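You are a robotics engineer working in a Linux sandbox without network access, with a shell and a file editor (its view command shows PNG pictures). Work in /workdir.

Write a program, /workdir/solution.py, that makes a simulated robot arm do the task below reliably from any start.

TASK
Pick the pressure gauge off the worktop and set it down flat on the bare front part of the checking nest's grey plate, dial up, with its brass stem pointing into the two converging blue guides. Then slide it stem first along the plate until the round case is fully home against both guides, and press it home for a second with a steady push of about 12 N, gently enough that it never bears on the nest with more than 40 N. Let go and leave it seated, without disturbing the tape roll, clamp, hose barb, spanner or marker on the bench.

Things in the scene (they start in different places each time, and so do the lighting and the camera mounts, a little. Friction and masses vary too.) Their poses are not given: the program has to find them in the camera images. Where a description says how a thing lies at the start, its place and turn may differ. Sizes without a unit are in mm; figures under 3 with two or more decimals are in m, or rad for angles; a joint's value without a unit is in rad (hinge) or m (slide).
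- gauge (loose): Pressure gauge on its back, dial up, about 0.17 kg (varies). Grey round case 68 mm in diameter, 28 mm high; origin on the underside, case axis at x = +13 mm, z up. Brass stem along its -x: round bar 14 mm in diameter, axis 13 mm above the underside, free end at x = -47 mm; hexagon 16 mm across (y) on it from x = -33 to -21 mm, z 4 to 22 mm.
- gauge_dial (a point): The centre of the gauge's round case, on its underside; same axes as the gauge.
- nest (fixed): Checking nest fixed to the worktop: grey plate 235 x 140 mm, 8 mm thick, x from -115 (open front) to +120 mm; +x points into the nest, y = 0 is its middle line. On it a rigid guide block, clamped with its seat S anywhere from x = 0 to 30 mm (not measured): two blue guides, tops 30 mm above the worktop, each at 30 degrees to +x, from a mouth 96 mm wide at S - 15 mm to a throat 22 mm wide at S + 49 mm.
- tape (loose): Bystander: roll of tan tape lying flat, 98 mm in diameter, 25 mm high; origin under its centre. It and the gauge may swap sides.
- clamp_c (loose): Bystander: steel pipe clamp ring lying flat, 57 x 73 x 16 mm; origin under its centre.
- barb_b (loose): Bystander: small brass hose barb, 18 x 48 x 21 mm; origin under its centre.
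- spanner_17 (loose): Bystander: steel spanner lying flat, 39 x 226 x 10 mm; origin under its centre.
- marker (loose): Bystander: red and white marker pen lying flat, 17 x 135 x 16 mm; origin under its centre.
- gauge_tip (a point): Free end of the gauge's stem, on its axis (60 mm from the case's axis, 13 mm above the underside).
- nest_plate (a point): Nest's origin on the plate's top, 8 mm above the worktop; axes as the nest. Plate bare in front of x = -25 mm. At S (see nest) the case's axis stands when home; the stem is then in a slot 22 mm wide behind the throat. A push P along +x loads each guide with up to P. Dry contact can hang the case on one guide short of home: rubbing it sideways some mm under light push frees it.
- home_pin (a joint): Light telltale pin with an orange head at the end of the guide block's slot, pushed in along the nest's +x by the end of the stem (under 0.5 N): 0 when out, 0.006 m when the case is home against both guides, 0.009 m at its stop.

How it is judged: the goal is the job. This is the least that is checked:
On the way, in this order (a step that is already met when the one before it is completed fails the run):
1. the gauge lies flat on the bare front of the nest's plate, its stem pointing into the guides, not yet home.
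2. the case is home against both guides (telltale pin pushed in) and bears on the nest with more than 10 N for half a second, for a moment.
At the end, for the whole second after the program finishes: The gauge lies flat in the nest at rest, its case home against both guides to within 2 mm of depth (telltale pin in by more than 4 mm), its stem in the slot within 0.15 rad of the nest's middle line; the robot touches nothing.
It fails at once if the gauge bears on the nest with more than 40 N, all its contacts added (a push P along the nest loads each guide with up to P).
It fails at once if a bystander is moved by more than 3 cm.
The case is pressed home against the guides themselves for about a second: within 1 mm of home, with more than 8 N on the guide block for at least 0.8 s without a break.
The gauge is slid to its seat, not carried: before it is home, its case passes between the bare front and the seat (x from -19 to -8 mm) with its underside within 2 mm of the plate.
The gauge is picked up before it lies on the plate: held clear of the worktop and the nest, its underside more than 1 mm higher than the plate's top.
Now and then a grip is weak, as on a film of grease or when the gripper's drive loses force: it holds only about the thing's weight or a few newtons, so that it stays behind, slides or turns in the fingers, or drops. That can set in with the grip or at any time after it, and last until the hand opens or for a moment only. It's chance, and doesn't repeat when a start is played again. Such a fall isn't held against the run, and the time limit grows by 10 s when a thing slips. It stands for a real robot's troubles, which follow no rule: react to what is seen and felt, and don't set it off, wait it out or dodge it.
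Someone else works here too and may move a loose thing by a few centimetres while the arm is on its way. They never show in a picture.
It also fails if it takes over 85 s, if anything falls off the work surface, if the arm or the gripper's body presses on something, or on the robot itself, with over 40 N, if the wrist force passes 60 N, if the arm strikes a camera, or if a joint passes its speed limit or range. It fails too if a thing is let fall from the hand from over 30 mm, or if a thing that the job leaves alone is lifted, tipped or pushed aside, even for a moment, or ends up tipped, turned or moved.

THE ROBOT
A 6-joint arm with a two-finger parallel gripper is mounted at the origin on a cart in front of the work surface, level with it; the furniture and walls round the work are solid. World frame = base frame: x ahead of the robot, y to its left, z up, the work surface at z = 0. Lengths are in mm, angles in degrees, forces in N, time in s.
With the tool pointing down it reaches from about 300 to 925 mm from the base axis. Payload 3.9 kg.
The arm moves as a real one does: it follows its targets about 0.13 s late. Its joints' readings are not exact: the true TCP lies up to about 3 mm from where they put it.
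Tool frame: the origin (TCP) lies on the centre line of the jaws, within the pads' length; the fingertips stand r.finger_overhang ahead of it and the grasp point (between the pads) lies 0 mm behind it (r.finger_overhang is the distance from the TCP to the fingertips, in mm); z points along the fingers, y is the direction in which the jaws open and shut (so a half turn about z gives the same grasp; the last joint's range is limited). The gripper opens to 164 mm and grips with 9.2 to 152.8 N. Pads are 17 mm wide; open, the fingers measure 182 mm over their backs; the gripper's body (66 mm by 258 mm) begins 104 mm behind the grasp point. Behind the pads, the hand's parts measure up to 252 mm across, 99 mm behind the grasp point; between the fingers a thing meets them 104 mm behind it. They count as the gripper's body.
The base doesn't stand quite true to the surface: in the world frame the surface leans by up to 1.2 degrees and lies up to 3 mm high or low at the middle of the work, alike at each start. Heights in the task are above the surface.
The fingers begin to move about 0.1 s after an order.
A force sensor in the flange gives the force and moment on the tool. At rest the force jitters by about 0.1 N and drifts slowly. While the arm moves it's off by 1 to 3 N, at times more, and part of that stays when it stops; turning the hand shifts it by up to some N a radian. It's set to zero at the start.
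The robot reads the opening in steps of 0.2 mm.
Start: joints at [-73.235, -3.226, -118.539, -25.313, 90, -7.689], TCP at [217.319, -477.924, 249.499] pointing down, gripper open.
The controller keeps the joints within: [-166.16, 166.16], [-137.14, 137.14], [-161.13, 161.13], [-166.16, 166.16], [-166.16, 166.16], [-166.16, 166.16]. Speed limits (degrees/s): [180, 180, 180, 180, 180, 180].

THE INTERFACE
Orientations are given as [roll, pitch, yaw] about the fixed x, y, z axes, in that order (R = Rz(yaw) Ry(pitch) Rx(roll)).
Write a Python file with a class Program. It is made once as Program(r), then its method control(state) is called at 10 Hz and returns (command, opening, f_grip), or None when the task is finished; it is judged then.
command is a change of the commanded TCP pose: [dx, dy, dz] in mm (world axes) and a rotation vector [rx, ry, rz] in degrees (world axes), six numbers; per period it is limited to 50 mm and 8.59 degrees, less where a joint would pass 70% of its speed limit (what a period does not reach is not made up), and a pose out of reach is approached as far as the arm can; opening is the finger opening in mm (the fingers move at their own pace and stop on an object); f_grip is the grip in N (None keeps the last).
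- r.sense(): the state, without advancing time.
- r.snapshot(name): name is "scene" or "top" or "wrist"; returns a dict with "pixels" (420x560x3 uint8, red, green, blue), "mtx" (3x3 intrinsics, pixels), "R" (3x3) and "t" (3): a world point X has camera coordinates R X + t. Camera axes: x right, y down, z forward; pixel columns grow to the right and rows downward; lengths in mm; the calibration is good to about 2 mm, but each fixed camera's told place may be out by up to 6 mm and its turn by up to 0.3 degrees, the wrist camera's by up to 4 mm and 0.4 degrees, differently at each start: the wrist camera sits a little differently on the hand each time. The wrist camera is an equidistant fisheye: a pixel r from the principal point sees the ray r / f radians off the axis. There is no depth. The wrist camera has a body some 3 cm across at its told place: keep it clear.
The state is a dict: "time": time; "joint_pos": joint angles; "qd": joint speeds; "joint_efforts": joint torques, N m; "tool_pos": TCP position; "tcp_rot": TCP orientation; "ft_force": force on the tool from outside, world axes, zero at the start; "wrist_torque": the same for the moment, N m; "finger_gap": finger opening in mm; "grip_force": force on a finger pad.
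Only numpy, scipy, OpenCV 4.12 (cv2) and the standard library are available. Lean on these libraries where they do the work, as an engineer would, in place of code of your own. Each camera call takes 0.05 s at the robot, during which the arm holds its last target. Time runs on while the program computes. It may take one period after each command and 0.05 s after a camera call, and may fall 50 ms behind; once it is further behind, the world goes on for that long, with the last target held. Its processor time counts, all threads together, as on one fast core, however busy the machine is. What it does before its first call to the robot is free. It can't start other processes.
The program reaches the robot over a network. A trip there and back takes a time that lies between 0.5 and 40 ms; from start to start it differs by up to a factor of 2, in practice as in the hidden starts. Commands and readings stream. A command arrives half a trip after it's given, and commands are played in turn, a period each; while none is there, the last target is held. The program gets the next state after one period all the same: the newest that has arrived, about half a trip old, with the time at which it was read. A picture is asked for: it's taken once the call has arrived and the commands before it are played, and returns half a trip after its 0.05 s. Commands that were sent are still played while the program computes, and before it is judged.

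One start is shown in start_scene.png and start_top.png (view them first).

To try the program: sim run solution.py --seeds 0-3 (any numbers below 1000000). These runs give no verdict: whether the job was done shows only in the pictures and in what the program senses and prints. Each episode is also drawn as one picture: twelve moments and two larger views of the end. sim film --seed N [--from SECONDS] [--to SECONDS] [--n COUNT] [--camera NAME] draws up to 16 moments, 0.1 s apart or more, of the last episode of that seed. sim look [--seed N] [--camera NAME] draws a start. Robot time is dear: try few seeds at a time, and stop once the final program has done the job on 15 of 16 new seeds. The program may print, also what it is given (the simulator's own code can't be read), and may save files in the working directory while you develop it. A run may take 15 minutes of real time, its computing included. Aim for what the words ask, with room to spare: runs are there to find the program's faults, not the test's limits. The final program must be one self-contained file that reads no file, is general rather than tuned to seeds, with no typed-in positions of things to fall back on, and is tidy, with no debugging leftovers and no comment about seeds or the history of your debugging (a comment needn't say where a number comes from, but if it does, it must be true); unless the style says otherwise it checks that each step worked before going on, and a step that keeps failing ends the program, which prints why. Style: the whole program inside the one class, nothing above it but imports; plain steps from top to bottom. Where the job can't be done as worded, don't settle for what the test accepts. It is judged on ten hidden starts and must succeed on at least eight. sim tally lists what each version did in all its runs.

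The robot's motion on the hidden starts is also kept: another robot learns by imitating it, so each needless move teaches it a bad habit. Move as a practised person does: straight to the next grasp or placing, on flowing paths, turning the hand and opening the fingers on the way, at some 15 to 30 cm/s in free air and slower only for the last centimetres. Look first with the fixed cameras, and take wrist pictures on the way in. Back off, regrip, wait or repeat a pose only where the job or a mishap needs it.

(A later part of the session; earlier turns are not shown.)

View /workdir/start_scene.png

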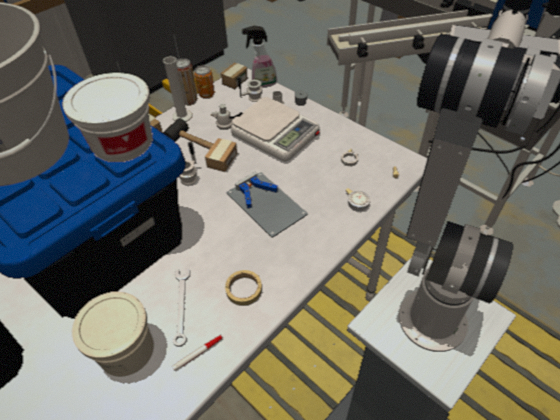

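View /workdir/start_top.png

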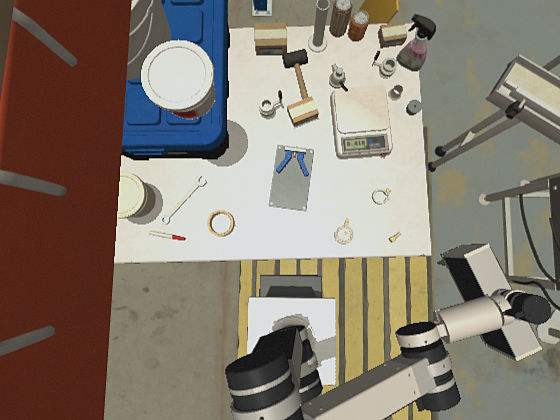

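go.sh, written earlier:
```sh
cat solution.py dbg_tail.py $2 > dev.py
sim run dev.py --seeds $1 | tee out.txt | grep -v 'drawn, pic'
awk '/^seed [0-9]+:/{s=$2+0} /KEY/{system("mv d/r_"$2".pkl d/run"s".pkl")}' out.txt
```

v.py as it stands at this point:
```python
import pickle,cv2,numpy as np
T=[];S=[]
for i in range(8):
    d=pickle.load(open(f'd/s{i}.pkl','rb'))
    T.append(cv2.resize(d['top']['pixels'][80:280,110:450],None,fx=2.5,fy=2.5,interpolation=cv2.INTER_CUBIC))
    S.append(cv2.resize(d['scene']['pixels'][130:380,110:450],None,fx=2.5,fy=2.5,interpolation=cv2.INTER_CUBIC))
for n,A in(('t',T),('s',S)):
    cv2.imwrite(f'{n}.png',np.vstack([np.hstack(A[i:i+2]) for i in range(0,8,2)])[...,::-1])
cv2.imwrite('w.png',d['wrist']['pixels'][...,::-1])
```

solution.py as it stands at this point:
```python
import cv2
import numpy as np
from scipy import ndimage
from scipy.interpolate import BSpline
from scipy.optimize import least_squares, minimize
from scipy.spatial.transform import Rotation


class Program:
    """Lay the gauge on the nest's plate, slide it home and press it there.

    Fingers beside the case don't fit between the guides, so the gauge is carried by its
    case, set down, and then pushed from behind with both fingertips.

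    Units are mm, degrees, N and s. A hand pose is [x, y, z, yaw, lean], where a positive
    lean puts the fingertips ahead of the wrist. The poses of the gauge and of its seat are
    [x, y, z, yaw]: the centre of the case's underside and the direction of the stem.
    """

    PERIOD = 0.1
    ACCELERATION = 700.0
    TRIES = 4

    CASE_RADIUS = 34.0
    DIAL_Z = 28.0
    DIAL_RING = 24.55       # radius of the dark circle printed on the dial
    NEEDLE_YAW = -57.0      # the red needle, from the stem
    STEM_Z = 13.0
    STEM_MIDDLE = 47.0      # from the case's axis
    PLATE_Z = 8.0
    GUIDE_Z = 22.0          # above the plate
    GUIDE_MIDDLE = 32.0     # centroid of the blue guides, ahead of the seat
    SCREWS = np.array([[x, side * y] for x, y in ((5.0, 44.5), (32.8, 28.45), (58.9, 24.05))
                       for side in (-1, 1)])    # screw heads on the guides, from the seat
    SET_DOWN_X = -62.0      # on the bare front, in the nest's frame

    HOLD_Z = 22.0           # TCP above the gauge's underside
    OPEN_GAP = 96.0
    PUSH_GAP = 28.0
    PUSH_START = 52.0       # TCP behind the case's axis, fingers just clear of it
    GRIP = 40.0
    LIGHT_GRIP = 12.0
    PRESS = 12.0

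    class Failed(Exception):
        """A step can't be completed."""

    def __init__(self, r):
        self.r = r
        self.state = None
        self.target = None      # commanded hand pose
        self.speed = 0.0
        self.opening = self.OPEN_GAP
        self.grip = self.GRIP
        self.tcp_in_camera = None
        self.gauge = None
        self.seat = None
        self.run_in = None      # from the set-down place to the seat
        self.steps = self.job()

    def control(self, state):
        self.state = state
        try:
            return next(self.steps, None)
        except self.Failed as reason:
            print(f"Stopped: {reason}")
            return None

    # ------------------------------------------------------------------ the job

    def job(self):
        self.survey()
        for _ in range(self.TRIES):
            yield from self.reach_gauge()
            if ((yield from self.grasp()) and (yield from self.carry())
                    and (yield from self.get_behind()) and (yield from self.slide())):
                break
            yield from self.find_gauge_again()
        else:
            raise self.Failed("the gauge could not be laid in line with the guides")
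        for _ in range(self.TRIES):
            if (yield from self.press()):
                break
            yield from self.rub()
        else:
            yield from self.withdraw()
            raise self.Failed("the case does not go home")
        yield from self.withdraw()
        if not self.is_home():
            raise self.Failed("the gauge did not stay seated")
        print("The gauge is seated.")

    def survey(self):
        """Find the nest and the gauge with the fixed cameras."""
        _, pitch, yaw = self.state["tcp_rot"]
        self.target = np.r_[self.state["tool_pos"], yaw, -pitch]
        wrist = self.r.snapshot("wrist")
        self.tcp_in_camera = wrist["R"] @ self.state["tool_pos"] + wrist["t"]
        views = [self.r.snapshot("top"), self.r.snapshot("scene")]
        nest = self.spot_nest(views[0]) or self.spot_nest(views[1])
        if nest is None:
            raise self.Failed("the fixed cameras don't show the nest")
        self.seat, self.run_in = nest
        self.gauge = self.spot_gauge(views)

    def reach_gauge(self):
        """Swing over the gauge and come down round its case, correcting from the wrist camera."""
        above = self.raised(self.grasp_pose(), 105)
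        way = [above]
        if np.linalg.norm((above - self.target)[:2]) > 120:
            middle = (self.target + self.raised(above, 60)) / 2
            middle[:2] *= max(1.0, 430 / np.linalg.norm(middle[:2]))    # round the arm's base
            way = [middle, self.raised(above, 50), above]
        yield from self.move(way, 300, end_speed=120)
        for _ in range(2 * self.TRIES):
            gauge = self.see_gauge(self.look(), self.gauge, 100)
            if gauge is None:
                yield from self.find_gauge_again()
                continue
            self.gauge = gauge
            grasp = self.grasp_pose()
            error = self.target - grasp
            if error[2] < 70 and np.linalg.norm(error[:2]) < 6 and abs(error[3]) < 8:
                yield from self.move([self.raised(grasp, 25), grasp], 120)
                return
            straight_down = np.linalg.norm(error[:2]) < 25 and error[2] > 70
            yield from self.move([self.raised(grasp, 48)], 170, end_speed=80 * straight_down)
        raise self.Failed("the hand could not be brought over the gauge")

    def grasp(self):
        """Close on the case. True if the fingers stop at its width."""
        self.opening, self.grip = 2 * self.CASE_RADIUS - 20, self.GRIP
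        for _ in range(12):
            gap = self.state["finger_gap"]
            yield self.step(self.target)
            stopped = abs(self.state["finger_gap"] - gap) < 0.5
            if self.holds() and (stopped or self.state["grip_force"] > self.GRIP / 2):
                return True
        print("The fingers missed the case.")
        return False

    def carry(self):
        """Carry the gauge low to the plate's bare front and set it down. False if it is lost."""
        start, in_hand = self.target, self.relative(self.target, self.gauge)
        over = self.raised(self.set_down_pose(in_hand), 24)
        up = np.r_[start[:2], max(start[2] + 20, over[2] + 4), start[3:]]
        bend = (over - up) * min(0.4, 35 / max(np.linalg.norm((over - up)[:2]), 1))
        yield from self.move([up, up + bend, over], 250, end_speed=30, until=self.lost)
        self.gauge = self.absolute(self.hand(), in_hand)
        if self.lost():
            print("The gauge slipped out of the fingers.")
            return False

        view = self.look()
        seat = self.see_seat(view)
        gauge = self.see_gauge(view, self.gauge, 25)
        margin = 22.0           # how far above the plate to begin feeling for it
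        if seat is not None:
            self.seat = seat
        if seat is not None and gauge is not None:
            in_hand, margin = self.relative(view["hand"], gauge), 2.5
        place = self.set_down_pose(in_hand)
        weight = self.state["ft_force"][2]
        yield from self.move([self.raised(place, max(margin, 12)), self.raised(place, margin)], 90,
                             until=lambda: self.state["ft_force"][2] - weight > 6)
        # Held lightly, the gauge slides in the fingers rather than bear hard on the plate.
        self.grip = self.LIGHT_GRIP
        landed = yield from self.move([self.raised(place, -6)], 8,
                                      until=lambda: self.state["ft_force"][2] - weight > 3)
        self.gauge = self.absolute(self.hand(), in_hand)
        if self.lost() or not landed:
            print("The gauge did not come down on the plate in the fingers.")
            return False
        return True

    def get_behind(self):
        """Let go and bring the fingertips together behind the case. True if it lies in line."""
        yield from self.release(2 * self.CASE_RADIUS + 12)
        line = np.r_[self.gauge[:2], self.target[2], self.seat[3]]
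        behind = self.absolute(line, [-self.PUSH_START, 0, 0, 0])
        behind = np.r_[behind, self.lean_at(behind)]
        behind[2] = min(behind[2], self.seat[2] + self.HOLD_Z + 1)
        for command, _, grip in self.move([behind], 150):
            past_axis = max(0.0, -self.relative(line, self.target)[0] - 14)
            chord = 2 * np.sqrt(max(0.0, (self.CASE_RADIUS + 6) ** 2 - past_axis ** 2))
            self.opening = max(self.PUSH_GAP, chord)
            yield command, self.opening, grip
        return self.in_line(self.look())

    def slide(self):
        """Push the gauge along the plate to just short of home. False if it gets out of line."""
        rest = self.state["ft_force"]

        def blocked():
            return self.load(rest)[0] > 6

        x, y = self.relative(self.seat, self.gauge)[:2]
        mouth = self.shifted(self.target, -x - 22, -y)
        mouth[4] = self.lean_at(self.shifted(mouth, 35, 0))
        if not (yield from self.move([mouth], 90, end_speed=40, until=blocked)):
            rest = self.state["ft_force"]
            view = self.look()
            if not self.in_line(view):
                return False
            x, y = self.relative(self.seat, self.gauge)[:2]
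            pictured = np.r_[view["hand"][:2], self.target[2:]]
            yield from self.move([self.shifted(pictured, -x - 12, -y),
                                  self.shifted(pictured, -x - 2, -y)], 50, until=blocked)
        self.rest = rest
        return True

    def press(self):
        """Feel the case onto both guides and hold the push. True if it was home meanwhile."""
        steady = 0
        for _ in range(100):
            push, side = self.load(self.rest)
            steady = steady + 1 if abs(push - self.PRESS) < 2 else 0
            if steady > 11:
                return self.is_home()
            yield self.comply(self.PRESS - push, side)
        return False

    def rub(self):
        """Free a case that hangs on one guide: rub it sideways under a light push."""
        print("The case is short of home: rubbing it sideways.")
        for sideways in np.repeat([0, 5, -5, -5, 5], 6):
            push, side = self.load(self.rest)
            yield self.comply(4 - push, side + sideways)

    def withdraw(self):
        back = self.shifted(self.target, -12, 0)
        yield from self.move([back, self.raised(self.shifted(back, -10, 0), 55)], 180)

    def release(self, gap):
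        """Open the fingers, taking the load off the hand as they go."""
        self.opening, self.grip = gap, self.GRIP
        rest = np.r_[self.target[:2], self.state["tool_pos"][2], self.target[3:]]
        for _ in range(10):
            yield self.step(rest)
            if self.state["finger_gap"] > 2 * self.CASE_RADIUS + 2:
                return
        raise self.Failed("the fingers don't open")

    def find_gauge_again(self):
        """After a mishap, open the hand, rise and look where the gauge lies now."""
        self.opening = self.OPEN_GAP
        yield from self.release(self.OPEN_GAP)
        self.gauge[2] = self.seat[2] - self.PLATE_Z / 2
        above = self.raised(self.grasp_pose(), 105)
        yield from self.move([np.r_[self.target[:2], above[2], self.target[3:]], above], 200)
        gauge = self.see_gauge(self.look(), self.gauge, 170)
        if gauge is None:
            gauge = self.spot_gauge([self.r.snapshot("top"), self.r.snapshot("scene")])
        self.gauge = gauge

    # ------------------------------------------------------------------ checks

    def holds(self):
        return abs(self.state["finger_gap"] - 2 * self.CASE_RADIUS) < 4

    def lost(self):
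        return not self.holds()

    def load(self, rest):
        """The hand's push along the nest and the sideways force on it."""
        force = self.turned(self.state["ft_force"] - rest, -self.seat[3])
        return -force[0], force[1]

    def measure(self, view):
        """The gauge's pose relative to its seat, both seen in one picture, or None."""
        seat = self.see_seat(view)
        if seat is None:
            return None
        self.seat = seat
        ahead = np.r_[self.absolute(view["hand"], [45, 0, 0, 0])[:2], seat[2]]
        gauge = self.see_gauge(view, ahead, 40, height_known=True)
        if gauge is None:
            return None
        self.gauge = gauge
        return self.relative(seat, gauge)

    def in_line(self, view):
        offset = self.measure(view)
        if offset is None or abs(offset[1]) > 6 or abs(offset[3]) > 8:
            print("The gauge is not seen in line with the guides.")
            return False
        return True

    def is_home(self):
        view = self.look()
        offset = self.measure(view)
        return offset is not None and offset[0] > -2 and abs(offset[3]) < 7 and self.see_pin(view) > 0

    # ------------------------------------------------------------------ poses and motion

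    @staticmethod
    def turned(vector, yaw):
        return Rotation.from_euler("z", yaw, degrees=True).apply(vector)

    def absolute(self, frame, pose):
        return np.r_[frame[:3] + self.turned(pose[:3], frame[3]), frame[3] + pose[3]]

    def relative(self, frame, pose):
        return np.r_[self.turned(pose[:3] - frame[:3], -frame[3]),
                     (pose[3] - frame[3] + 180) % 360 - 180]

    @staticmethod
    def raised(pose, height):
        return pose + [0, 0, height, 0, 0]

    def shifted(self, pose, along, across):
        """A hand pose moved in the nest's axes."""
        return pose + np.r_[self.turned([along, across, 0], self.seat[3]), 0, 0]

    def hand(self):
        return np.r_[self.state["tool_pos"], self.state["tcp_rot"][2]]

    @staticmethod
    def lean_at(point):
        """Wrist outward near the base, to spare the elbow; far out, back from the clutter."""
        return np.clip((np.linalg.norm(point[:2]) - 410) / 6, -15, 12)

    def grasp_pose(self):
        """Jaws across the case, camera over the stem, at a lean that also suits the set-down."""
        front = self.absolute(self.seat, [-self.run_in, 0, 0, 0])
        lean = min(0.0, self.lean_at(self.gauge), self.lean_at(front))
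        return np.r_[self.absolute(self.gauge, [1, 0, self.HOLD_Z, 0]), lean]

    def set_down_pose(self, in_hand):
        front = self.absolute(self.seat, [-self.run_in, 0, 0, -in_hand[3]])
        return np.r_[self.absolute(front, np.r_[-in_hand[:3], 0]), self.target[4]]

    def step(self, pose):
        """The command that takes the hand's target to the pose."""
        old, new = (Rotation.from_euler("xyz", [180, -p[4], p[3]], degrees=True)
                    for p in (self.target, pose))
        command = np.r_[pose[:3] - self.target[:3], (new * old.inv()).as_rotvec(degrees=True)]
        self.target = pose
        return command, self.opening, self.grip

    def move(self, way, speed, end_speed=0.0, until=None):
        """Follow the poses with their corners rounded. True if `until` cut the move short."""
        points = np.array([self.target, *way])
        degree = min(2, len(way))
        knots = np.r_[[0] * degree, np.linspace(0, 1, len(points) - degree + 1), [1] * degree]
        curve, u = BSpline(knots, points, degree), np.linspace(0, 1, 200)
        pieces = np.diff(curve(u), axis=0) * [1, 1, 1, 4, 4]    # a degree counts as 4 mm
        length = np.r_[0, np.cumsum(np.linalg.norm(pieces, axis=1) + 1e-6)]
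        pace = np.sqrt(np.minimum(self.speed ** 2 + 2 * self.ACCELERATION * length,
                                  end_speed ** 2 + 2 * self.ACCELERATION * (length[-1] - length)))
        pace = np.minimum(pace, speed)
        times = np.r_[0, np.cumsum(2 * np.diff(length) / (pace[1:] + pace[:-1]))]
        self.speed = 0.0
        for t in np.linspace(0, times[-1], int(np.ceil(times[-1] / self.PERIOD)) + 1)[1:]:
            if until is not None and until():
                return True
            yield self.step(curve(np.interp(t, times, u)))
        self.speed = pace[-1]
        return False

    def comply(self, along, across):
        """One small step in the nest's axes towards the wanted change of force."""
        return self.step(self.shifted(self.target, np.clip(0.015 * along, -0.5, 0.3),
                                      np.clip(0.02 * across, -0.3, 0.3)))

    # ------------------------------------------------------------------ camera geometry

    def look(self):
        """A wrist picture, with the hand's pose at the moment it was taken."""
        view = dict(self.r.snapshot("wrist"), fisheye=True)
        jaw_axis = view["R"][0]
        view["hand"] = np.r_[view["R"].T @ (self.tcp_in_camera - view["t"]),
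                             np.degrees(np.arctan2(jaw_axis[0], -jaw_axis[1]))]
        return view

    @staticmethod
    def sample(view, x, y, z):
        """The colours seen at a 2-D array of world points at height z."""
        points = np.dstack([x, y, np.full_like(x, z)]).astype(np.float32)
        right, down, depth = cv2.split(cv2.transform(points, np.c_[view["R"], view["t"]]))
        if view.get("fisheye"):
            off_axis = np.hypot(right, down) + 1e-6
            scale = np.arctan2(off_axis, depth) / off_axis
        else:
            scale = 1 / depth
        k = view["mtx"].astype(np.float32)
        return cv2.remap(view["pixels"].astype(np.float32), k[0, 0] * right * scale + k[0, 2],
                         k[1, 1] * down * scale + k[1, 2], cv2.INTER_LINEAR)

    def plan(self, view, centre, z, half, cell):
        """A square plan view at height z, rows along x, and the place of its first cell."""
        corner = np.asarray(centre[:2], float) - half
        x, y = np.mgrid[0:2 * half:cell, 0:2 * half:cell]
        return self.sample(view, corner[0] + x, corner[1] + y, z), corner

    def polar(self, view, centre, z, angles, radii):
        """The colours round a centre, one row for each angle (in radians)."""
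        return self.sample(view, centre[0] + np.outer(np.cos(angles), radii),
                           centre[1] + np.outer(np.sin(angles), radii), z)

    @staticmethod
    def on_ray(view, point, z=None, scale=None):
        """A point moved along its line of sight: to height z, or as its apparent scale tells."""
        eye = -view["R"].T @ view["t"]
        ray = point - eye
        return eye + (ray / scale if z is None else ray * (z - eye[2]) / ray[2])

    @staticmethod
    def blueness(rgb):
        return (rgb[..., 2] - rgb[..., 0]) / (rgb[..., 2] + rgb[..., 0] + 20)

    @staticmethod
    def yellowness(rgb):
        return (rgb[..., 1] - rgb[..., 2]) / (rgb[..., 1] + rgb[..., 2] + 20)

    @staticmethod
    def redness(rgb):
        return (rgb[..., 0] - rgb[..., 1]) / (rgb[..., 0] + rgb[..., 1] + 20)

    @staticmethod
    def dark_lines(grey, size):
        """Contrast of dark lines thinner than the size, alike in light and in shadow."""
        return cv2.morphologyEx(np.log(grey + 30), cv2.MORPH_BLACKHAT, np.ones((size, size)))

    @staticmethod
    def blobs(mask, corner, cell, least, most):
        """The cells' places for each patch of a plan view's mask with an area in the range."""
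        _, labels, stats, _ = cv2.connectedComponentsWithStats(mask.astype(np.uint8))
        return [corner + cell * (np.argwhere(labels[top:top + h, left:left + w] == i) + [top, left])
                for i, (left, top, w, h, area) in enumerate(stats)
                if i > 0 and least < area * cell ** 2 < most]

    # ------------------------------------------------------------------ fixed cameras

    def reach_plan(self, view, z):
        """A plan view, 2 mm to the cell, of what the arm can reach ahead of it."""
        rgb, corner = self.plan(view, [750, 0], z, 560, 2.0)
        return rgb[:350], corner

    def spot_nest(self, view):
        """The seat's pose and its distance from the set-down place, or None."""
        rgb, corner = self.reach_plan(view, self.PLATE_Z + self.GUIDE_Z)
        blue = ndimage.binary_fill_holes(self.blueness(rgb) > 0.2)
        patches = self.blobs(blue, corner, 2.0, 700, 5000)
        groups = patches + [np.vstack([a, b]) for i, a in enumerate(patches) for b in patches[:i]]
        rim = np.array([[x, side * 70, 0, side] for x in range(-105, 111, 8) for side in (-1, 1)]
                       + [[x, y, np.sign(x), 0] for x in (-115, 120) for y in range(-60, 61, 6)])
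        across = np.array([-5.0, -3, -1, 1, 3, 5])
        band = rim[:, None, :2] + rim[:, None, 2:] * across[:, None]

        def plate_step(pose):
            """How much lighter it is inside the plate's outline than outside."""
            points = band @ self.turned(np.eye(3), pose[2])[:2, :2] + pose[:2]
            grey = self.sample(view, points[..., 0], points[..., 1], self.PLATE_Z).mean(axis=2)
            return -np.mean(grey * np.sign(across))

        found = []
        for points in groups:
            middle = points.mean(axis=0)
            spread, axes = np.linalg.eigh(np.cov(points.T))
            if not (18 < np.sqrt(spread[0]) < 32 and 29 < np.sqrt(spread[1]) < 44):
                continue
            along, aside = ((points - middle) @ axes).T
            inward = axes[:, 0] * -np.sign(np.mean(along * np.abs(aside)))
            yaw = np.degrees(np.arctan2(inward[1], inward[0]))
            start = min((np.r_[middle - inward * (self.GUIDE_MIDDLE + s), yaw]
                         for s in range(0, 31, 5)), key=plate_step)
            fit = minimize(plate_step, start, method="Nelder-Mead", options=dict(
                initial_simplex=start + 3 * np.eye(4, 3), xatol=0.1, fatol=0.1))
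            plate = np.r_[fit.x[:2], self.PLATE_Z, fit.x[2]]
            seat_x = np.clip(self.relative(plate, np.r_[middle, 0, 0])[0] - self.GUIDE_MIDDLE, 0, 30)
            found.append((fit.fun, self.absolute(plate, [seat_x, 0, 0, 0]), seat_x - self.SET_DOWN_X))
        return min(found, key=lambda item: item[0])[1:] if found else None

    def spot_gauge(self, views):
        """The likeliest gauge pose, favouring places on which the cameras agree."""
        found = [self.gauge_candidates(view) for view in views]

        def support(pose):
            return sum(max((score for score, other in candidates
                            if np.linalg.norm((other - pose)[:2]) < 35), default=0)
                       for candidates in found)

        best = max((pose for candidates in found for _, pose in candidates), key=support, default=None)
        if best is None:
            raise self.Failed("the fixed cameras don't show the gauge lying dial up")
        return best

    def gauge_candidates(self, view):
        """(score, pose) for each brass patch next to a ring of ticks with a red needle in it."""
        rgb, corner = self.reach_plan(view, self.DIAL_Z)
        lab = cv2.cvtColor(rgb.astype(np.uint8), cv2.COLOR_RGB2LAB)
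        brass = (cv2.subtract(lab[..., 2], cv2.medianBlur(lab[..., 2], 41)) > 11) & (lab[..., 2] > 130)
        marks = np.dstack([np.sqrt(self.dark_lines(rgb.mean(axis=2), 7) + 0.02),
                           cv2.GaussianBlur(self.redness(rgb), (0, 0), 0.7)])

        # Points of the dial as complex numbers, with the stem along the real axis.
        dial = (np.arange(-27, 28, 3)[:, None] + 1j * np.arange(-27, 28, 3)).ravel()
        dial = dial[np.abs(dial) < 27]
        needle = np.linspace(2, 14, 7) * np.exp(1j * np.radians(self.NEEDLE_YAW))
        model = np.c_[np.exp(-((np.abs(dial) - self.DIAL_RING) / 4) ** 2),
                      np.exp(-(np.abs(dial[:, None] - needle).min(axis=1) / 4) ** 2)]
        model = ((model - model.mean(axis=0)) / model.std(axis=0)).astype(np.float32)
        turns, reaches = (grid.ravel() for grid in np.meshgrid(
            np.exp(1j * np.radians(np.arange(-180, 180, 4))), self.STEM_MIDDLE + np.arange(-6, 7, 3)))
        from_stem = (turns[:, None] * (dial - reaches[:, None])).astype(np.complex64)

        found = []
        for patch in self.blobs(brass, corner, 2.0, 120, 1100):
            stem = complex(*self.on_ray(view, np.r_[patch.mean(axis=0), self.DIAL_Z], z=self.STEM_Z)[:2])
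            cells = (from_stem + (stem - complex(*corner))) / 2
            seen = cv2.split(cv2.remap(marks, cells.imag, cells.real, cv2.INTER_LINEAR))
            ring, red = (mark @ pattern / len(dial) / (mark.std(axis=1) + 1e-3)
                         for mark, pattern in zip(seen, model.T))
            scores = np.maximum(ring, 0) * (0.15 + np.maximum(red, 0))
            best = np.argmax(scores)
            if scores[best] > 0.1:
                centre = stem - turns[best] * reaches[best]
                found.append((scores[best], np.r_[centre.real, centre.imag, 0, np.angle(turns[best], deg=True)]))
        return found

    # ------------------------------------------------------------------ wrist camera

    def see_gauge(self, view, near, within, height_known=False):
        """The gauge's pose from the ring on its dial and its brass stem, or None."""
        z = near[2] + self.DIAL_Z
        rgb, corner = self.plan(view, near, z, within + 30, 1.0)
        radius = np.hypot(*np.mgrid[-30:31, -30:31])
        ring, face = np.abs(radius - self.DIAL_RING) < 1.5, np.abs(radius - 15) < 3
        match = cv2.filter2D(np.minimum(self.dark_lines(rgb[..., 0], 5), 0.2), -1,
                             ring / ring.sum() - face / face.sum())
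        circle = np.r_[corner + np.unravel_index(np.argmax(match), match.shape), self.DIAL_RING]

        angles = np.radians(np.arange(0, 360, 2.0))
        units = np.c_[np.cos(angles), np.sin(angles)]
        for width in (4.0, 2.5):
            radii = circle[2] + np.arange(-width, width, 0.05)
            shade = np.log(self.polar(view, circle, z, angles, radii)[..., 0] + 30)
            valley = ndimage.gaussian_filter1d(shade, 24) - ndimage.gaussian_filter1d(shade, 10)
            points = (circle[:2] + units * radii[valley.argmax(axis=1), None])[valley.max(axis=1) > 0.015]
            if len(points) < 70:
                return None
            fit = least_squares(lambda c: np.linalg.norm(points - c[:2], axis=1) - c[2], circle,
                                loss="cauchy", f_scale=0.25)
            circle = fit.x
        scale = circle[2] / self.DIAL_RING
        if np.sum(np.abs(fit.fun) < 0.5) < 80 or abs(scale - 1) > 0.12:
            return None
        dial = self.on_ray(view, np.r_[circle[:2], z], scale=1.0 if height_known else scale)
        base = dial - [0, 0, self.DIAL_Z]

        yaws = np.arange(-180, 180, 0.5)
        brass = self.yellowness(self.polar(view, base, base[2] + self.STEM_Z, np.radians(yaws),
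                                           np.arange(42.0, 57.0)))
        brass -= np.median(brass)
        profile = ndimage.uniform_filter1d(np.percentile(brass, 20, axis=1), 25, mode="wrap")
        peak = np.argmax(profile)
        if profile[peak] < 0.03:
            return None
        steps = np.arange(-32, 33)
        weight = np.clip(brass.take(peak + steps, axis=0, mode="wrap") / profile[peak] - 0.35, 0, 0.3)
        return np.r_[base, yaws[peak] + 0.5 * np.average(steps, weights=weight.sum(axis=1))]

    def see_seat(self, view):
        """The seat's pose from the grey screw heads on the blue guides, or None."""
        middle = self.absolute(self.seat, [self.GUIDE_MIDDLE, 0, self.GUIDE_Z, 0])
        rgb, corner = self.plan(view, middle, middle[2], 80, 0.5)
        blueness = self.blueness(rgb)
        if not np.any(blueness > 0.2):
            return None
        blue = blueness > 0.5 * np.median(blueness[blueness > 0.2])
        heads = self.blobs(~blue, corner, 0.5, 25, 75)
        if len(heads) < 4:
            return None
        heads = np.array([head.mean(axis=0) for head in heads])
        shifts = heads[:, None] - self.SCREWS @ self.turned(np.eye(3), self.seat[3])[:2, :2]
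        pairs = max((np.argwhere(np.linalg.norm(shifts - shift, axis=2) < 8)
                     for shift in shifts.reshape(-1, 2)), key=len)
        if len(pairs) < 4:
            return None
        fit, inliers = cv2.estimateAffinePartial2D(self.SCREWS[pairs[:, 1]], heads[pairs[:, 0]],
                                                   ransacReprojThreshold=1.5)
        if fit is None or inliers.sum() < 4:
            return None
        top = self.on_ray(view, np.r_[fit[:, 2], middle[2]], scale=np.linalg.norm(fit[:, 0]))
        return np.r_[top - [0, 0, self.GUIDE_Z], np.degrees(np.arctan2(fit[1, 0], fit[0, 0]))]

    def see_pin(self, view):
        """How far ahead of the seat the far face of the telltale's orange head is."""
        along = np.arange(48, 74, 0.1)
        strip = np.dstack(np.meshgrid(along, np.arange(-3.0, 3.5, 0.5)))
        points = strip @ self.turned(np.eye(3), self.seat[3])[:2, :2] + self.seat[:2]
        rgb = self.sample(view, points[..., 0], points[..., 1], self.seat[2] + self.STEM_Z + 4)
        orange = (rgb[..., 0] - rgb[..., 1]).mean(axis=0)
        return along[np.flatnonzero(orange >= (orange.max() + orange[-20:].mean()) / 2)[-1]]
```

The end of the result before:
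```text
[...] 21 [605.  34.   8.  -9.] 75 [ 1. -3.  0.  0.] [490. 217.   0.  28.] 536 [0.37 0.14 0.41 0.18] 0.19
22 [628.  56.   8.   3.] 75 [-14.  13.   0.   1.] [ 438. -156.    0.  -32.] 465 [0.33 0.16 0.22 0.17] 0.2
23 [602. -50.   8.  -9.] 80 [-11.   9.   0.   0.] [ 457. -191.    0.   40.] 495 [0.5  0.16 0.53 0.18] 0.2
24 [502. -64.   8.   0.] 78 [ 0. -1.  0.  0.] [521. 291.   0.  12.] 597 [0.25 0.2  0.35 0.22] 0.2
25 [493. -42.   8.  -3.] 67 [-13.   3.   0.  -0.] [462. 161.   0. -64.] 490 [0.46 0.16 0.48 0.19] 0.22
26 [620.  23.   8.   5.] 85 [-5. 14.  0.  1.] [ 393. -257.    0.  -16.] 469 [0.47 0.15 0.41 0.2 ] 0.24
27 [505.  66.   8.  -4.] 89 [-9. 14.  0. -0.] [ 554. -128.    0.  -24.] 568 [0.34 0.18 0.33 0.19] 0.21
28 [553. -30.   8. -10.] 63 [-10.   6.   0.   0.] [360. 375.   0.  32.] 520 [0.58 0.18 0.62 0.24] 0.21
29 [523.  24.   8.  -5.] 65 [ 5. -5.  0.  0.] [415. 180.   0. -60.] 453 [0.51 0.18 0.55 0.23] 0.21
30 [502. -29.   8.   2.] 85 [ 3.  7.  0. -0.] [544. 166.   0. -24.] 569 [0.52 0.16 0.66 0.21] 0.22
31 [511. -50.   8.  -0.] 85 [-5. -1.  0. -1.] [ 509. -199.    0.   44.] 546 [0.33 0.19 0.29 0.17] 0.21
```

```bash
cd /workdir; python3 - <<'E'
s=open('solution.py').read()
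def rep(a,b):
    global s
    assert a in s,a
    s=s.replace(a,b)
rep('''        lab = cv2.cvtColor(rgb.astype(np.uint8), cv2.COLOR_RGB2LAB)
        brass = (cv2.subtract(lab[..., 2], cv2.medianBlur(lab[..., 2], 41)) > 11) & (lab[..., 2] > 130)
''','''        yellow = cv2.cvtColor(rgb.astype(np.uint8), cv2.COLOR_RGB2LAB)[..., 2]
        brass = cv2.subtract(yellow, cv2.medianBlur(yellow, 41)) * (yellow > 130)
        patches = [patch for level in (6, 11) for patch in self.blobs(brass > level, corner, 2.0, 120, 1100)]
''')
rep("for patch in self.blobs(brass, corner, 2.0, 120, 1100):","for patch in patches:")
rep('''            if scores[best] > 0.1:
''','''            face = cv2.remap(rgb, cells[best:best + 1].imag, cells[best:best + 1].real, cv2.INTER_LINEAR)[0]
            pale = np.percentile(face.min(axis=1), 25) > 0.45 * face.max() > 35
            if pale and scores[best] > 0.1:
''')
open('solution.py','w').write(s)
E
cat > t3.py <<'E'
import pickle,numpy as np,time,cv2
from solution import Program
np.set_printoptions(precision=2,suppress=True,linewidth=170)
p=Program(None)
for i in range(32):
    d=pickle.load(open(f'd/s{i}.pkl','rb'));V=[d['top'],d['scene']]
    t=time.process_time();F=[p.gauge_candidates(v) for v in V];t=time.process_time()-t
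    su=lambda g:np.array([max([s for s,q in c if np.linalg.norm((q-g)[:2])<35]+[0]) for c in F])
    A=sorted([q for c in F for s,q in c],key=lambda q:-su(q).sum());g=A[0]
    h=[q for q in A if np.linalg.norm((q-g)[:2])>60][0]
    print(i,g.round(),su(g),h.round(),su(h),round(t,2))
E
python3 t3.py
```

```text
0 [501. 225.   0. -16.] [0.58 0.59] [834. -35.   0. -76.] [0.16 0.13] 0.45
1 [ 401. -313.    0.    0.] [0.42 0.43] [ 687. -238.    0.  -16.] [0.   0.32] 0.38
2 [ 488. -324.    0.  -40.] [0.42 0.2 ] [ 247. -212.    0.  120.] [0.   0.27] 0.35
3 [347. 262.   0.  20.] [0.63 0.64] [ 702. -299.    0.  -96.] [0.   0.17] 0.33
4 [377. 188.   0.  28.] [0.35 0.36] [257. 120.   0. 168.] [0.13 0.14] 0.36
5 [400. 268.   0. -24.] [0.27 0.33] [ 700. -296.    0.  -92.] [0.   0.18] 0.44
6 [464. 314.   0.  12.] [0.36 0.5 ] [250. -83.   0.  28.] [0.12 0.2 ] 0.36
7 [ 422. -155.    0.   40.] [0.42 0.36] [218. 499.   0.  76.] [0.  0.2] 0.32
8 [398. 274.   0. -36.] [0.   0.32] [265. -69.   0. 148.] [0.14 0.15] 0.42
9 [ 448. -127.    0.  -48.] [0.26 0.34] [ 684. -224.    0.   -4.] [0.  0.2] 0.39
10 [422. 217.   0.  -8.] [0.56 0.54] [ 684. -220.    0.  -16.] [0.   0.34] 0.35
11 [431. 288.   0.  40.] [0.54 0.65] [ 392. -440.    0.   88.] [0.11 0.11] 0.36
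12 [ 383. -197.    0.   44.] [0.46 0.47] [ 586. -333.    0.  -20.] [0.12 0.11] 0.33
13 [574. 149.   0.  16.] [0.58 0.61] [ 589. -381.    0.  -96.] [0.13 0.1 ] 0.34
14 [ 546. -162.    0.   20.] [0.61 0.53] [ 686. -210.    0.  -20.] [0.   0.39] 0.35
15 [416. 196.   0.   0.] [0.33 0.42] [ 538. -339.    0.  -92.] [0.13 0.1 ] 0.37
16 [ 425. -209.    0.  -36.] [0.28 0.32] [ 682. -216.    0.    4.] [0.   0.21] 0.39
17 [ 398. -307.    0.   20.] [0.34 0.35] [ 699. -289.    0.  -92.] [0.   0.19] 0.34
18 [ 426. -321.    0.    0.] [0.54 0.45] [ 683. -248.    0.  -16.] [0.   0.37] 0.38
19 [447. -97.   0. -12.] [0.42 0.49] [ 681. -218.    0.  -16.] [0.   0.31] 0.34
20 [ 452. -198.    0.   28.] [0.62 0.48] [ 283. -510.    0.   76.] [0.18 0.  ] 0.34
21 [490. 217.   0.  28.] [0.37 0.41] [ 264. -278.    0.   84.] [0.   0.23] 0.31
22 [ 438. -156.    0.  -32.] [0.33 0.22] [ 589. -313.    0.  -96.] [0.13 0.11] 0.33
23 [ 456. -191.    0.   40.] [0.5  0.53] [ 265. -507.    0. -180.] [0.16 0.  ] 0.35
24 [520. 290.   0.  12.] [0.25 0.35] [ 258. -496.    0. -180.] [0.2 0. ] 0.32
25 [463. 161.   0. -64.] [0.47 0.48] [ 251. -269.    0.   92.] [0.   0.21] 0.29
26 [ 393. -257.    0.  -16.] [0.48 0.42] [ 525. -333.    0.  -28.] [0.13 0.1 ] 0.3
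27 [ 553. -130.    0.  -20.] [0.34 0.33] [ 690. -285.    0.  -92.] [0.  0.2] 0.28
28 [360. 375.   0.  32.] [0.58 0.64] [243. 126.   0. -32.] [0.11 0.16] 0.29
29 [416. 180.   0. -60.] [0.51 0.55] [ 694. -251.    0.  -16.] [0.   0.33] 0.29
30 [545. 169.   0. -28.] [0.52 0.66] [ 261. -272.    0.   84.] [0.   0.26] 0.3
31 [ 509. -199.    0.   44.] [0.33 0.3 ] [ 268.  126.    0. -136.] [0.13 0.12] 0.31
```

```bash
cd /workdir; cat > t4.py <<'E'
import pickle,numpy as np,cv2
from solution import Program
p=Program(None);R=[]
for i,n,g in((8,'top',(398,274)),(5,'top',(400,268)),(14,'scene',(686,-210)),(2,'scene',(488,-324))):
    d=pickle.load(open(f'd/s{i}.pkl','rb'));im=p.plan(d[n],g,28,80,2.)[0][::-1,::-1].astype('uint8').copy()
    b=cv2.cvtColor(im,cv2.COLOR_RGB2LAB)[...,2];e=b.astype(int)-np.median(b);print(np.median(b),e.max())
    R.append(cv2.resize(np.vstack([im,cv2.cvtColor(np.clip(e*10+50,0,255).astype('uint8'),8)]),None,fx=4,fy=4))
cv2.imwrite('t.png',np.hstack(R)[...,::-1])
E
python3 t4.py
```

View /workdir/t.png

```text
125.0 41.0
126.0 51.0
137.0 10.0
136.0 28.0
```

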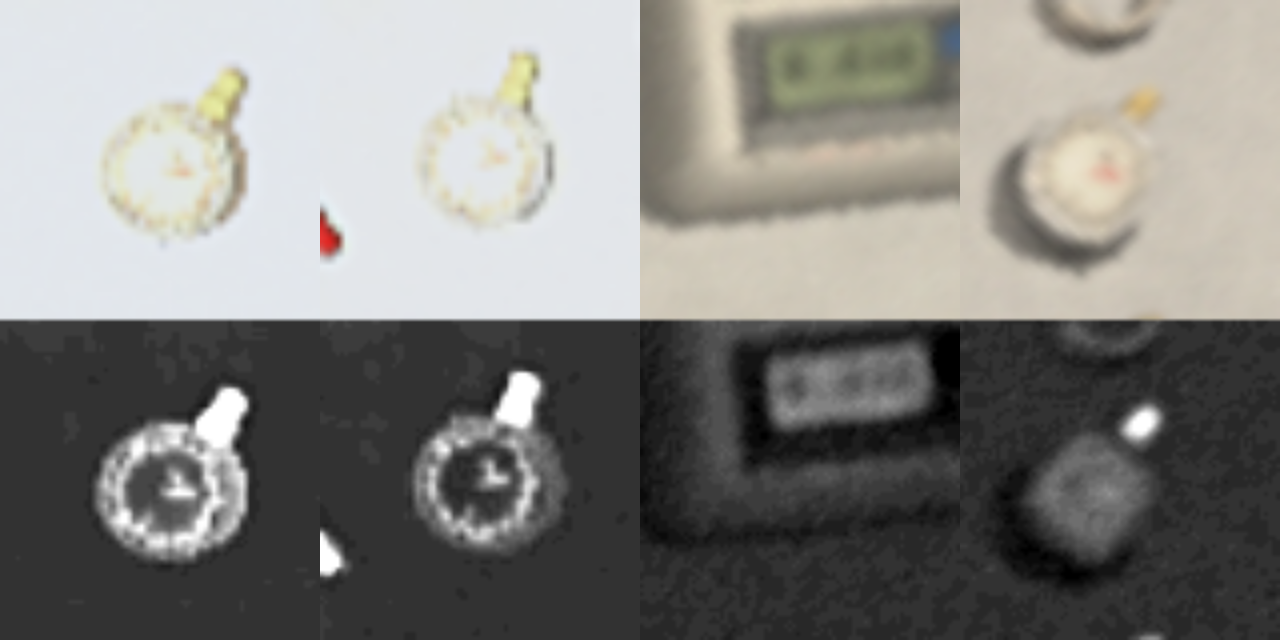

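```bash
cd /workdir; python3 - <<'E'
s=open('solution.py').read()
def rep(a,b):
    global s
    assert a in s,a
    s=s.replace(a,b)
rep("(6, 11)","(11, 22)")
rep("np.sqrt(self.dark_lines(rgb.mean(axis=2), 7) + 0.02)","np.sqrt(self.dark_lines(rgb, 7) + 0.02)")
rep("self.dark_lines(rgb[..., 0], 5)","self.dark_lines(rgb, 5)")
rep("def dark_lines(grey, size)","def dark_lines(rgb, size)")
rep("np.log(grey + 30)","np.log(rgb[..., 2] + 30)")
rep("angles, radii)[..., 0] + 30)","angles, radii)[..., 2] + 30)")
rep("((5.0, 44.5), (32.8, 28.45), (58.9, 24.05))","((7.0, 44.5), (34.8, 28.45), (60.9, 24.05))")
rep("GUIDE_MIDDLE = 32.0","GUIDE_MIDDLE = 33.0")
rep("    SET_DOWN_X =","    PIN_HOME = 64.0         # far face of the telltale's head, from the seat, when home\n    SET_DOWN_X =")
rep("import cv2\n","from collections import deque\n\nimport cv2\n")
rep("        self.tcp_in_camera = None\n","        self.forces = deque(maxlen=5)\n        self.free_force = None  # force reading with nothing in the hand's way\n        self.tcp_in_camera = None\n")
rep("        self.state = state\n","        self.state = state\n        self.forces.append(state[\"ft_force\"])\n")
a=s.index('        view = self.look()\n        seat = self.see_seat(view)\n        gauge');b=s.index('    def withdraw')
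s=s[:a]+'''        return True

    def set_down(self):
        """Line the stem up with the guides and feel the gauge down. True if it lands."""
        self.tare()
        view = self.look()
        seat = self.see_seat(view)
        gauge = self.see_gauge(view, self.absolute(view["hand"], self.in_hand), 25)
        if seat is not None:
            self.seat = seat
        if gauge is not None:
            self.in_hand = self.relative(view["hand"], gauge)
        margin, creep = (22, 10) if seat is None or gauge is None else (1.2, 3.5)
        place = self.set_down_pose()
        yield from self.move([self.raised(place, max(margin, 12)), self.raised(place, margin)], 90,
                             until=lambda: self.load()[2] > 6)
        # Held lightly, the gauge gives in the fingers rather than bear hard on the plate.
        self.grip = self.LIGHT_GRIP
        landed = yield from self.move([self.raised(place, -5)], creep, until=lambda: self.load()[2] > 2.5)
        self.gauge = self.absolute(self.hand(), self.in_hand)
        if not landed and seat is None:
            raise self.Failed("the nest is neither seen nor felt under the gauge")
        if self.lost():
            print("The gauge slipped out of the fingers.")
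        return not self.lost()

    def get_behind(self):
        """Let go and bring the fingertips together behind the case. True if it lies in line."""
        yield from self.release(2 * self.CASE_RADIUS + 12)
        line = np.r_[self.absolute(self.target, [self.in_hand[0], 0, 0, 0])[:3], self.seat[3]]
        behind = self.absolute(line, [-self.PUSH_START, 0, 0, 0])
        behind = np.r_[behind[:2], self.seat[2] + self.HOLD_Z, behind[3], self.lean_at(behind)]
        for command, _, grip in self.move([behind], 150):
            past_axis = max(0.0, -self.relative(line, self.target)[0] - 14)
            chord = 2 * np.sqrt(max(0.0, (self.CASE_RADIUS + 6) ** 2 - past_axis ** 2))
            self.opening = max(self.PUSH_GAP, chord)
            yield command, self.opening, grip
        self.grip = self.GRIP
        return self.in_line(self.look())

    def slide(self):
        """Push the gauge along the plate to just short of home. False if it gets out of line."""
        def blocked():
            return self.load()[0] < -6

        self.tare()
        x, y = self.relative(self.seat, self.gauge)[:2]
        mouth = self.shifted(self.target, -x - 20, -y)
        mouth[4] = self.lean_at(self.shifted(mouth, 35, 0))
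        if (yield from self.move([mouth], 90, end_speed=40, until=blocked)):
            print("The gauge sticks in front of the guides.")
            return False
        self.tare()
        view = self.look()
        if not self.in_line(view):
            return False
        x, y = self.relative(self.seat, self.gauge)[:2]
        pictured = np.r_[view["hand"][:2], self.target[2:]]
        way = [self.shifted(pictured, -x - short, -y) for short in (15, 5, 0.3)]
        if not (yield from self.move(way[:2], 60, end_speed=15, until=blocked)):
            yield from self.move(way[2:], 16, until=blocked)
        return True

    def press(self):
        """Feel the case onto both guides and hold the push. True if it is home under it."""
        steady = 0
        for _ in range(60):
            steady = steady + 1 if abs(self.load()[0] + self.PRESS) < 1.5 else 0
            if steady > 11:
                return self.is_home()
            yield self.comply(self.PRESS)
        return False

    def rub(self):
        """Free a case that hangs on one guide: rub it sideways under a light push."""
        print("The case is short of home: rubbing it sideways.")
        for sideways in np.repeat([0, 5, -5, -5, 5], 6):
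            yield self.comply(4.0, sideways)

'''+s[b:]
rep('''        """Carry the gauge low to the plate's bare front and set it down. False if it is lost."""
        start, in_hand = self.target, self.relative(self.target, self.gauge)
        over = self.raised(self.set_down_pose(in_hand), 24)
''','''        """Lift the gauge and carry it low over the plate's bare front. False if it is lost."""
        start, self.in_hand = self.target, self.relative(self.target, self.gauge)
        over = self.raised(self.set_down_pose(), 24)
''')
rep('''self.hand(), in_hand)
        if self.lost():
            print("The gauge slipped out of the fingers.")
            return False

        return True
''','''self.hand(), self.in_hand)
        if self.lost():
            print("The gauge slipped out of the fingers.")
        return not self.lost()
''')
rep('''(yield from self.carry())
''','''(yield from self.carry()) and (yield from self.set_down())
''')
rep("        self.gauge = None\n","        self.gauge = None\n        self.in_hand = None     # the held gauge's pose relative to the hand\n")
rep('''    def set_down_pose(self, in_hand):
        front = self.absolute(self.seat, [-self.run_in, 0, 0, -in_hand[3]])
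        return np.r_[self.absolute(front, np.r_[-in_hand[:3], 0]), self.target[4]]''','''    def set_down_pose(self):
        front = self.absolute(self.seat, [-self.run_in, 0, 0, -self.in_hand[3]])
        return np.r_[self.absolute(front, np.r_[-self.in_hand[:3], 0]), self.target[4]]''')
a=s.index('    def load(');b=s.index('    def measure')
s=s[:a]+'''    def tare(self):
        self.free_force = np.median(self.forces, axis=0)

    def load(self):
        """The force on the hand in the nest's axes."""
        return self.turned(self.state["ft_force"] - self.free_force, -self.seat[3])

'''+s[b:]
a=s.index('    def comply(');b=s.index('    # ------------------------------------------------------------------ camera geo')
s=s[:a]+'''    def comply(self, push, sideways=0.0):
        """One small step towards the given push, yielding to forces across it."""
        error = self.load() + [push, sideways, 0]
        along, across, up = np.clip(error * [0.025, 0.04, 0.015], -0.4, 0.4)
        return self.step(self.raised(self.shifted(self.target, along, across), up))

'''+s[b:]
rep("offset is not None and offset[0] > -2 and abs(offset[3]) < 7 and self.see_pin(view) > 0","""(offset is not None and offset[0] > -1 and abs(offset[3]) < 7
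                and self.see_pin(view) > self.PIN_HOME - 0.8)""")
rep("self.opening, self.grip = gap, self.GRIP","self.opening = gap")
rep("        self.opening = self.OPEN_GAP\n        yield from self.release","        yield from self.release")
open('solution.py','w').write(s)
E
python3 t3.py; bash go.sh 4,8,25,29
```

```text
0 [501. 222.   0. -12.] [0.56 0.61] [ 307. -494.    0. -176.] [0.19 0.  ] 0.3
1 [ 398. -310.    0.   -4.] [0.42 0.46] [ 577. -312.    0.  -68.] [0.13 0.  ] 0.24
2 [ 488. -324.    0.  -40.] [0.44 0.21] [ 689. -281.    0.  -96.] [0.   0.17] 0.26
3 [347. 262.   0.  20.] [0.6 0.6] [ 775. -514.    0.  176.] [0.15 0.  ] 0.26
4 [377. 188.   0.  28.] [0.39 0.37] [254. 120.   0. 168.] [0.11 0.12] 0.25
5 [400. 268.   0. -24.] [0.29 0.35] [ 690. -207.    0.  -64.] [0.11 0.16] 0.31
6 [465. 314.   0.  12.] [0.4  0.51] [242. -30.   0.  88.] [0.12 0.2 ] 0.3
7 [ 422. -155.    0.   40.] [0.41 0.37] [ 256. -101.    0.  -40.] [0.1  0.11] 0.24
8 [394. 270.   0. -36.] [0.32 0.32] [ 285. -501.    0. -176.] [0.2 0. ] 0.28
9 [ 448. -127.    0.  -48.] [0.28 0.29] [ 684. -224.    0.   -4.] [0.  0.2] 0.29
10 [422. 217.   0.  -8.] [0.55 0.54] [829. -29.   0. -76.] [0.16 0.15] 0.25
11 [431. 288.   0.  40.] [0.52 0.62] [ 563. -378.    0.  -60.] [0.13 0.  ] 0.26
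12 [ 384. -196.    0.   44.] [0.45 0.51] [829. -35.   0. -72.] [0.15 0.16] 0.28
13 [574. 149.   0.  16.] [0.55 0.61] [ 592. -381.    0. -100.] [0.13 0.1 ] 0.26
14 [ 546. -162.    0.   20.] [0.59 0.5 ] [830. -30.   0. -76.] [0.15 0.17] 0.27
15 [417. 196.   0.   0.] [0.38 0.43] [ 741. -238.    0.  120.] [0.14 0.14] 0.26
16 [ 425. -209.    0.  -36.] [0.28 0.3 ] [ 688. -214.    0.  -60.] [0.12 0.2 ] 0.28
17 [ 399. -307.    0.   20.] [0.32 0.34] [ 276. -493.    0.   72.] [0.16 0.  ] 0.22
18 [ 425. -321.    0.    0.] [0.52 0.47] [ 307. -504.    0.  100.] [0.16 0.  ] 0.28
19 [447. -97.   0. -12.] [0.43 0.52] [ 771. -500.    0. -180.] [0.17 0.  ] 0.29
20 [ 452. -198.    0.   28.] [0.6  0.45] [ 280. -509.    0.   72.] [0.19 0.  ] 0.22
21 [490. 217.   0.  28.] [0.38 0.4 ] [ 702. -298.    0.  -96.] [0.   0.15] 0.24
22 [ 438. -156.    0.  -32.] [0.37 0.25] [256. 124.   0.  76.] [0.13 0.13] 0.25
23 [ 457. -191.    0.   40.] [0.49 0.52] [ 265. -507.    0. -180.] [0.15 0.  ] 0.25
24 [521. 291.   0.  12.] [0.27 0.39] [ 258. -494.    0. -176.] [0.19 0.  ] 0.23
25 [462. 161.   0. -64.] [0.46 0.48] [ 281. -499.    0.   72.] [0.19 0.  ] 0.23
26 [ 393. -257.    0.  -16.] [0.46 0.43] [ 525. -333.    0.  -28.] [0.13 0.11] 0.29
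27 [ 554. -128.    0.  -24.] [0.34 0.29] [ 776. -513.    0.  176.] [0.16 0.  ] 0.26
28 [360. 375.   0.  32.] [0.56 0.6 ] [246. -33.   0. -24.] [0.12 0.17] 0.26
29 [415. 180.   0. -60.] [0.49 0.56] [827. -32.   0. -76.] [0.15 0.  ] 0.27
30 [544. 166.   0. -24.] [0.49 0.61] [824. -36.   0. -76.] [0.17 0.  ] 0.26
31 [ 511. -197.    0.   44.] [0.33 0.29] [ 266.  124.    0. -136.] [0.11 0.11] 0.25
seed 4: stopped at 6.81 s: the arm or the gripper's body pressed on something with over 40 N (gripper body/arm wrist3 on tote_b_c1) (6.81 s, 0.21 s of it while the program computed)
  peaks (forces smoothed over 0.04 s; joint_speed as a share of its limit): {'wrist_N': 43.66, 'joint_speed': 0.24}
  printed:
    0.0 reach_gauge
       gauge [381.61 187.67  -5.22  29.43] hand-rel [   7.06    6.48 -150.76    2.5 ]
       gauge [381.89 187.56  -4.55  29.33] hand-rel [ -0.19  -1.34 -83.17   0.04]
    4.7 grasp
    5.1 carry
       gauge [552.84 125.31  31.47  -8.46] hand-rel [ -1.02   0.56 -22.9   -0.29]
    6.6 set_down
    6.8 get_behind
seed 8: ran (17.99 s, 0.17 s of it while the program computed)
  peaks (forces smoothed over 0.04 s; joint_speed as a share of its limit): {'wrist_N': 13.39, 'joint_speed': 0.43}; upsets: ['gauge was moved 16 mm at 3.2 s']
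  printed:
    0.0 reach_gauge
       gauge [401.79 288.96  -4.26 -33.58] hand-rel [ -12.01   28.44 -149.7     2.74]
       gauge [401.96 288.35  -2.98 -33.85] hand-rel [ -1.47   3.62 -82.55   0.29]
    4.7 grasp
    5.1 carry
       gauge [524.88  -6.86  32.57   4.79] hand-rel [ -0.71   1.73 -22.1   -0.37]
    7.1 set_down
    8.5 get_behind
       off [-85.7   -0.67   0.    -0.12] dz -0.7 seat [618.8   -3.99   9.73   6.4 ] hand [-132.09   -1.23   21.95    0.01] pin 57.9
    9.4 slide
       off [-41.15  -0.24   0.     1.75] dz -0.9 seat [619.1   -3.46   9.46   6.31] hand [-80.46  -1.81  23.03   0.  ] pin 57.9
    11.4 press
       off [0.13 0.17 0.   2.6 ] dz -1.0 seat [618.7   -3.09   9.52   6.22] hand [-38.09  -1.98  22.53   0.04] pin 64.2
    15.9 withdraw
       off [-0.41  0.13  0.    2.44] dz -0.8 seat [618.8   -3.12   9.67   6.21] hand [-54.96  -1.77  73.48   0.09] pin 63.8
    The gauge is seated.
    16.6 -
    KEY 31853 j3 -152.02856722616153
seed 25: ran (16.5 s, 0.16 s of it while the program computed)
  peaks (forces smoothed over 0.04 s; joint_speed as a share of its limit): {'wrist_N': 12.29, 'joint_speed': 0.37}
  printed:
    0.0 reach_gauge
       gauge [472.23 166.26  -2.86 -64.2 ] hand-rel [  -9.17   17.16 -149.33   -0.24]
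       gauge [471.77 166.03  -2.45 -64.46] hand-rel [ -1.11   1.48 -83.02  -0.32]
    4.3 grasp
    4.7 carry
       gauge [427.81 -29.24  32.36  -4.8 ] hand-rel [ -0.91   3.39 -22.    -0.05]
    6.5 set_down
    8.1 get_behind
       off [-65.25  -0.05   0.    -0.13] dz -1.6 seat [497.75 -36.47  11.12  -3.16] hand [-111.58   -2.64   22.17   -0.04] pin 58.1
    8.8 slide
       off [-39.97  -0.29   0.    -0.16] dz -1.7 seat [497.68 -36.22  10.72  -3.14] hand [-78.51  -3.74  22.8   -0.11] pin 57.9
    10.9 press
       off [0.17 0.05 0.   0.1 ] dz -1.6 seat [497.61 -36.07  10.47  -3.18] hand [-37.65  -3.62  22.84  -0.06] pin 63.8
    14.4 withdraw
       off [-0.77  0.14  0.    0.12] dz -1.1 seat [498.   -35.74  10.39  -3.18] hand [-55.69  -3.72  72.69  -0.04] pin 63.0
    Stopped: the gauge did not stay seated
    15.1 -
    KEY 2423 j3 -158.86232550986279
seed 29: ran (15.57 s, 0.21 s of it while the program computed)
  peaks (forces smoothed over 0.04 s; joint_speed as a share of its limit): {'wrist_N': 12.26, 'joint_speed': 0.38}
  printed:
    0.0 reach_gauge
       gauge [420.6  182.93  -3.1  -60.42] hand-rel [ -10.36   11.53 -149.72   -0.4 ]
       gauge [420.51 181.37  -1.75 -60.5 ] hand-rel [  0.34   0.17 -82.09  -0.2 ]
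    4.3 grasp
    4.7 carry
       gauge [456.    36.    33.11  -7.83] hand-rel [ -0.83   0.29 -21.34  -0.23]
    6.2 set_down
    7.8 get_behind
       off [-62.97  -0.6    0.     0.24] dz -1.1 seat [527.37  23.11  11.06  -5.3 ] hand [-109.04   -1.07   21.79    0.26] pin 58.0
    8.6 slide
       off [-40.76  -0.39   0.     0.91] dz -1.2 seat [528.2   23.12  10.83  -5.23] hand [-78.73  -1.    22.99   0.07] pin 57.9
    10.5 press
       off [0.11 0.15 0.   1.1 ] dz -1.0 seat [527.6   23.1   10.24  -5.25] hand [-36.97  -0.69  22.91   0.15] pin 64.2
    13.5 withdraw
       off [-0.54  0.16  0.    1.12] dz -1.0 seat [527.61  23.4   11.15  -5.25] hand [-53.73  -0.99  72.38   0.14] pin 63.7
    The gauge is seated.
    14.2 -
    KEY 28833 j3 -156.43344881175568
4 run
```

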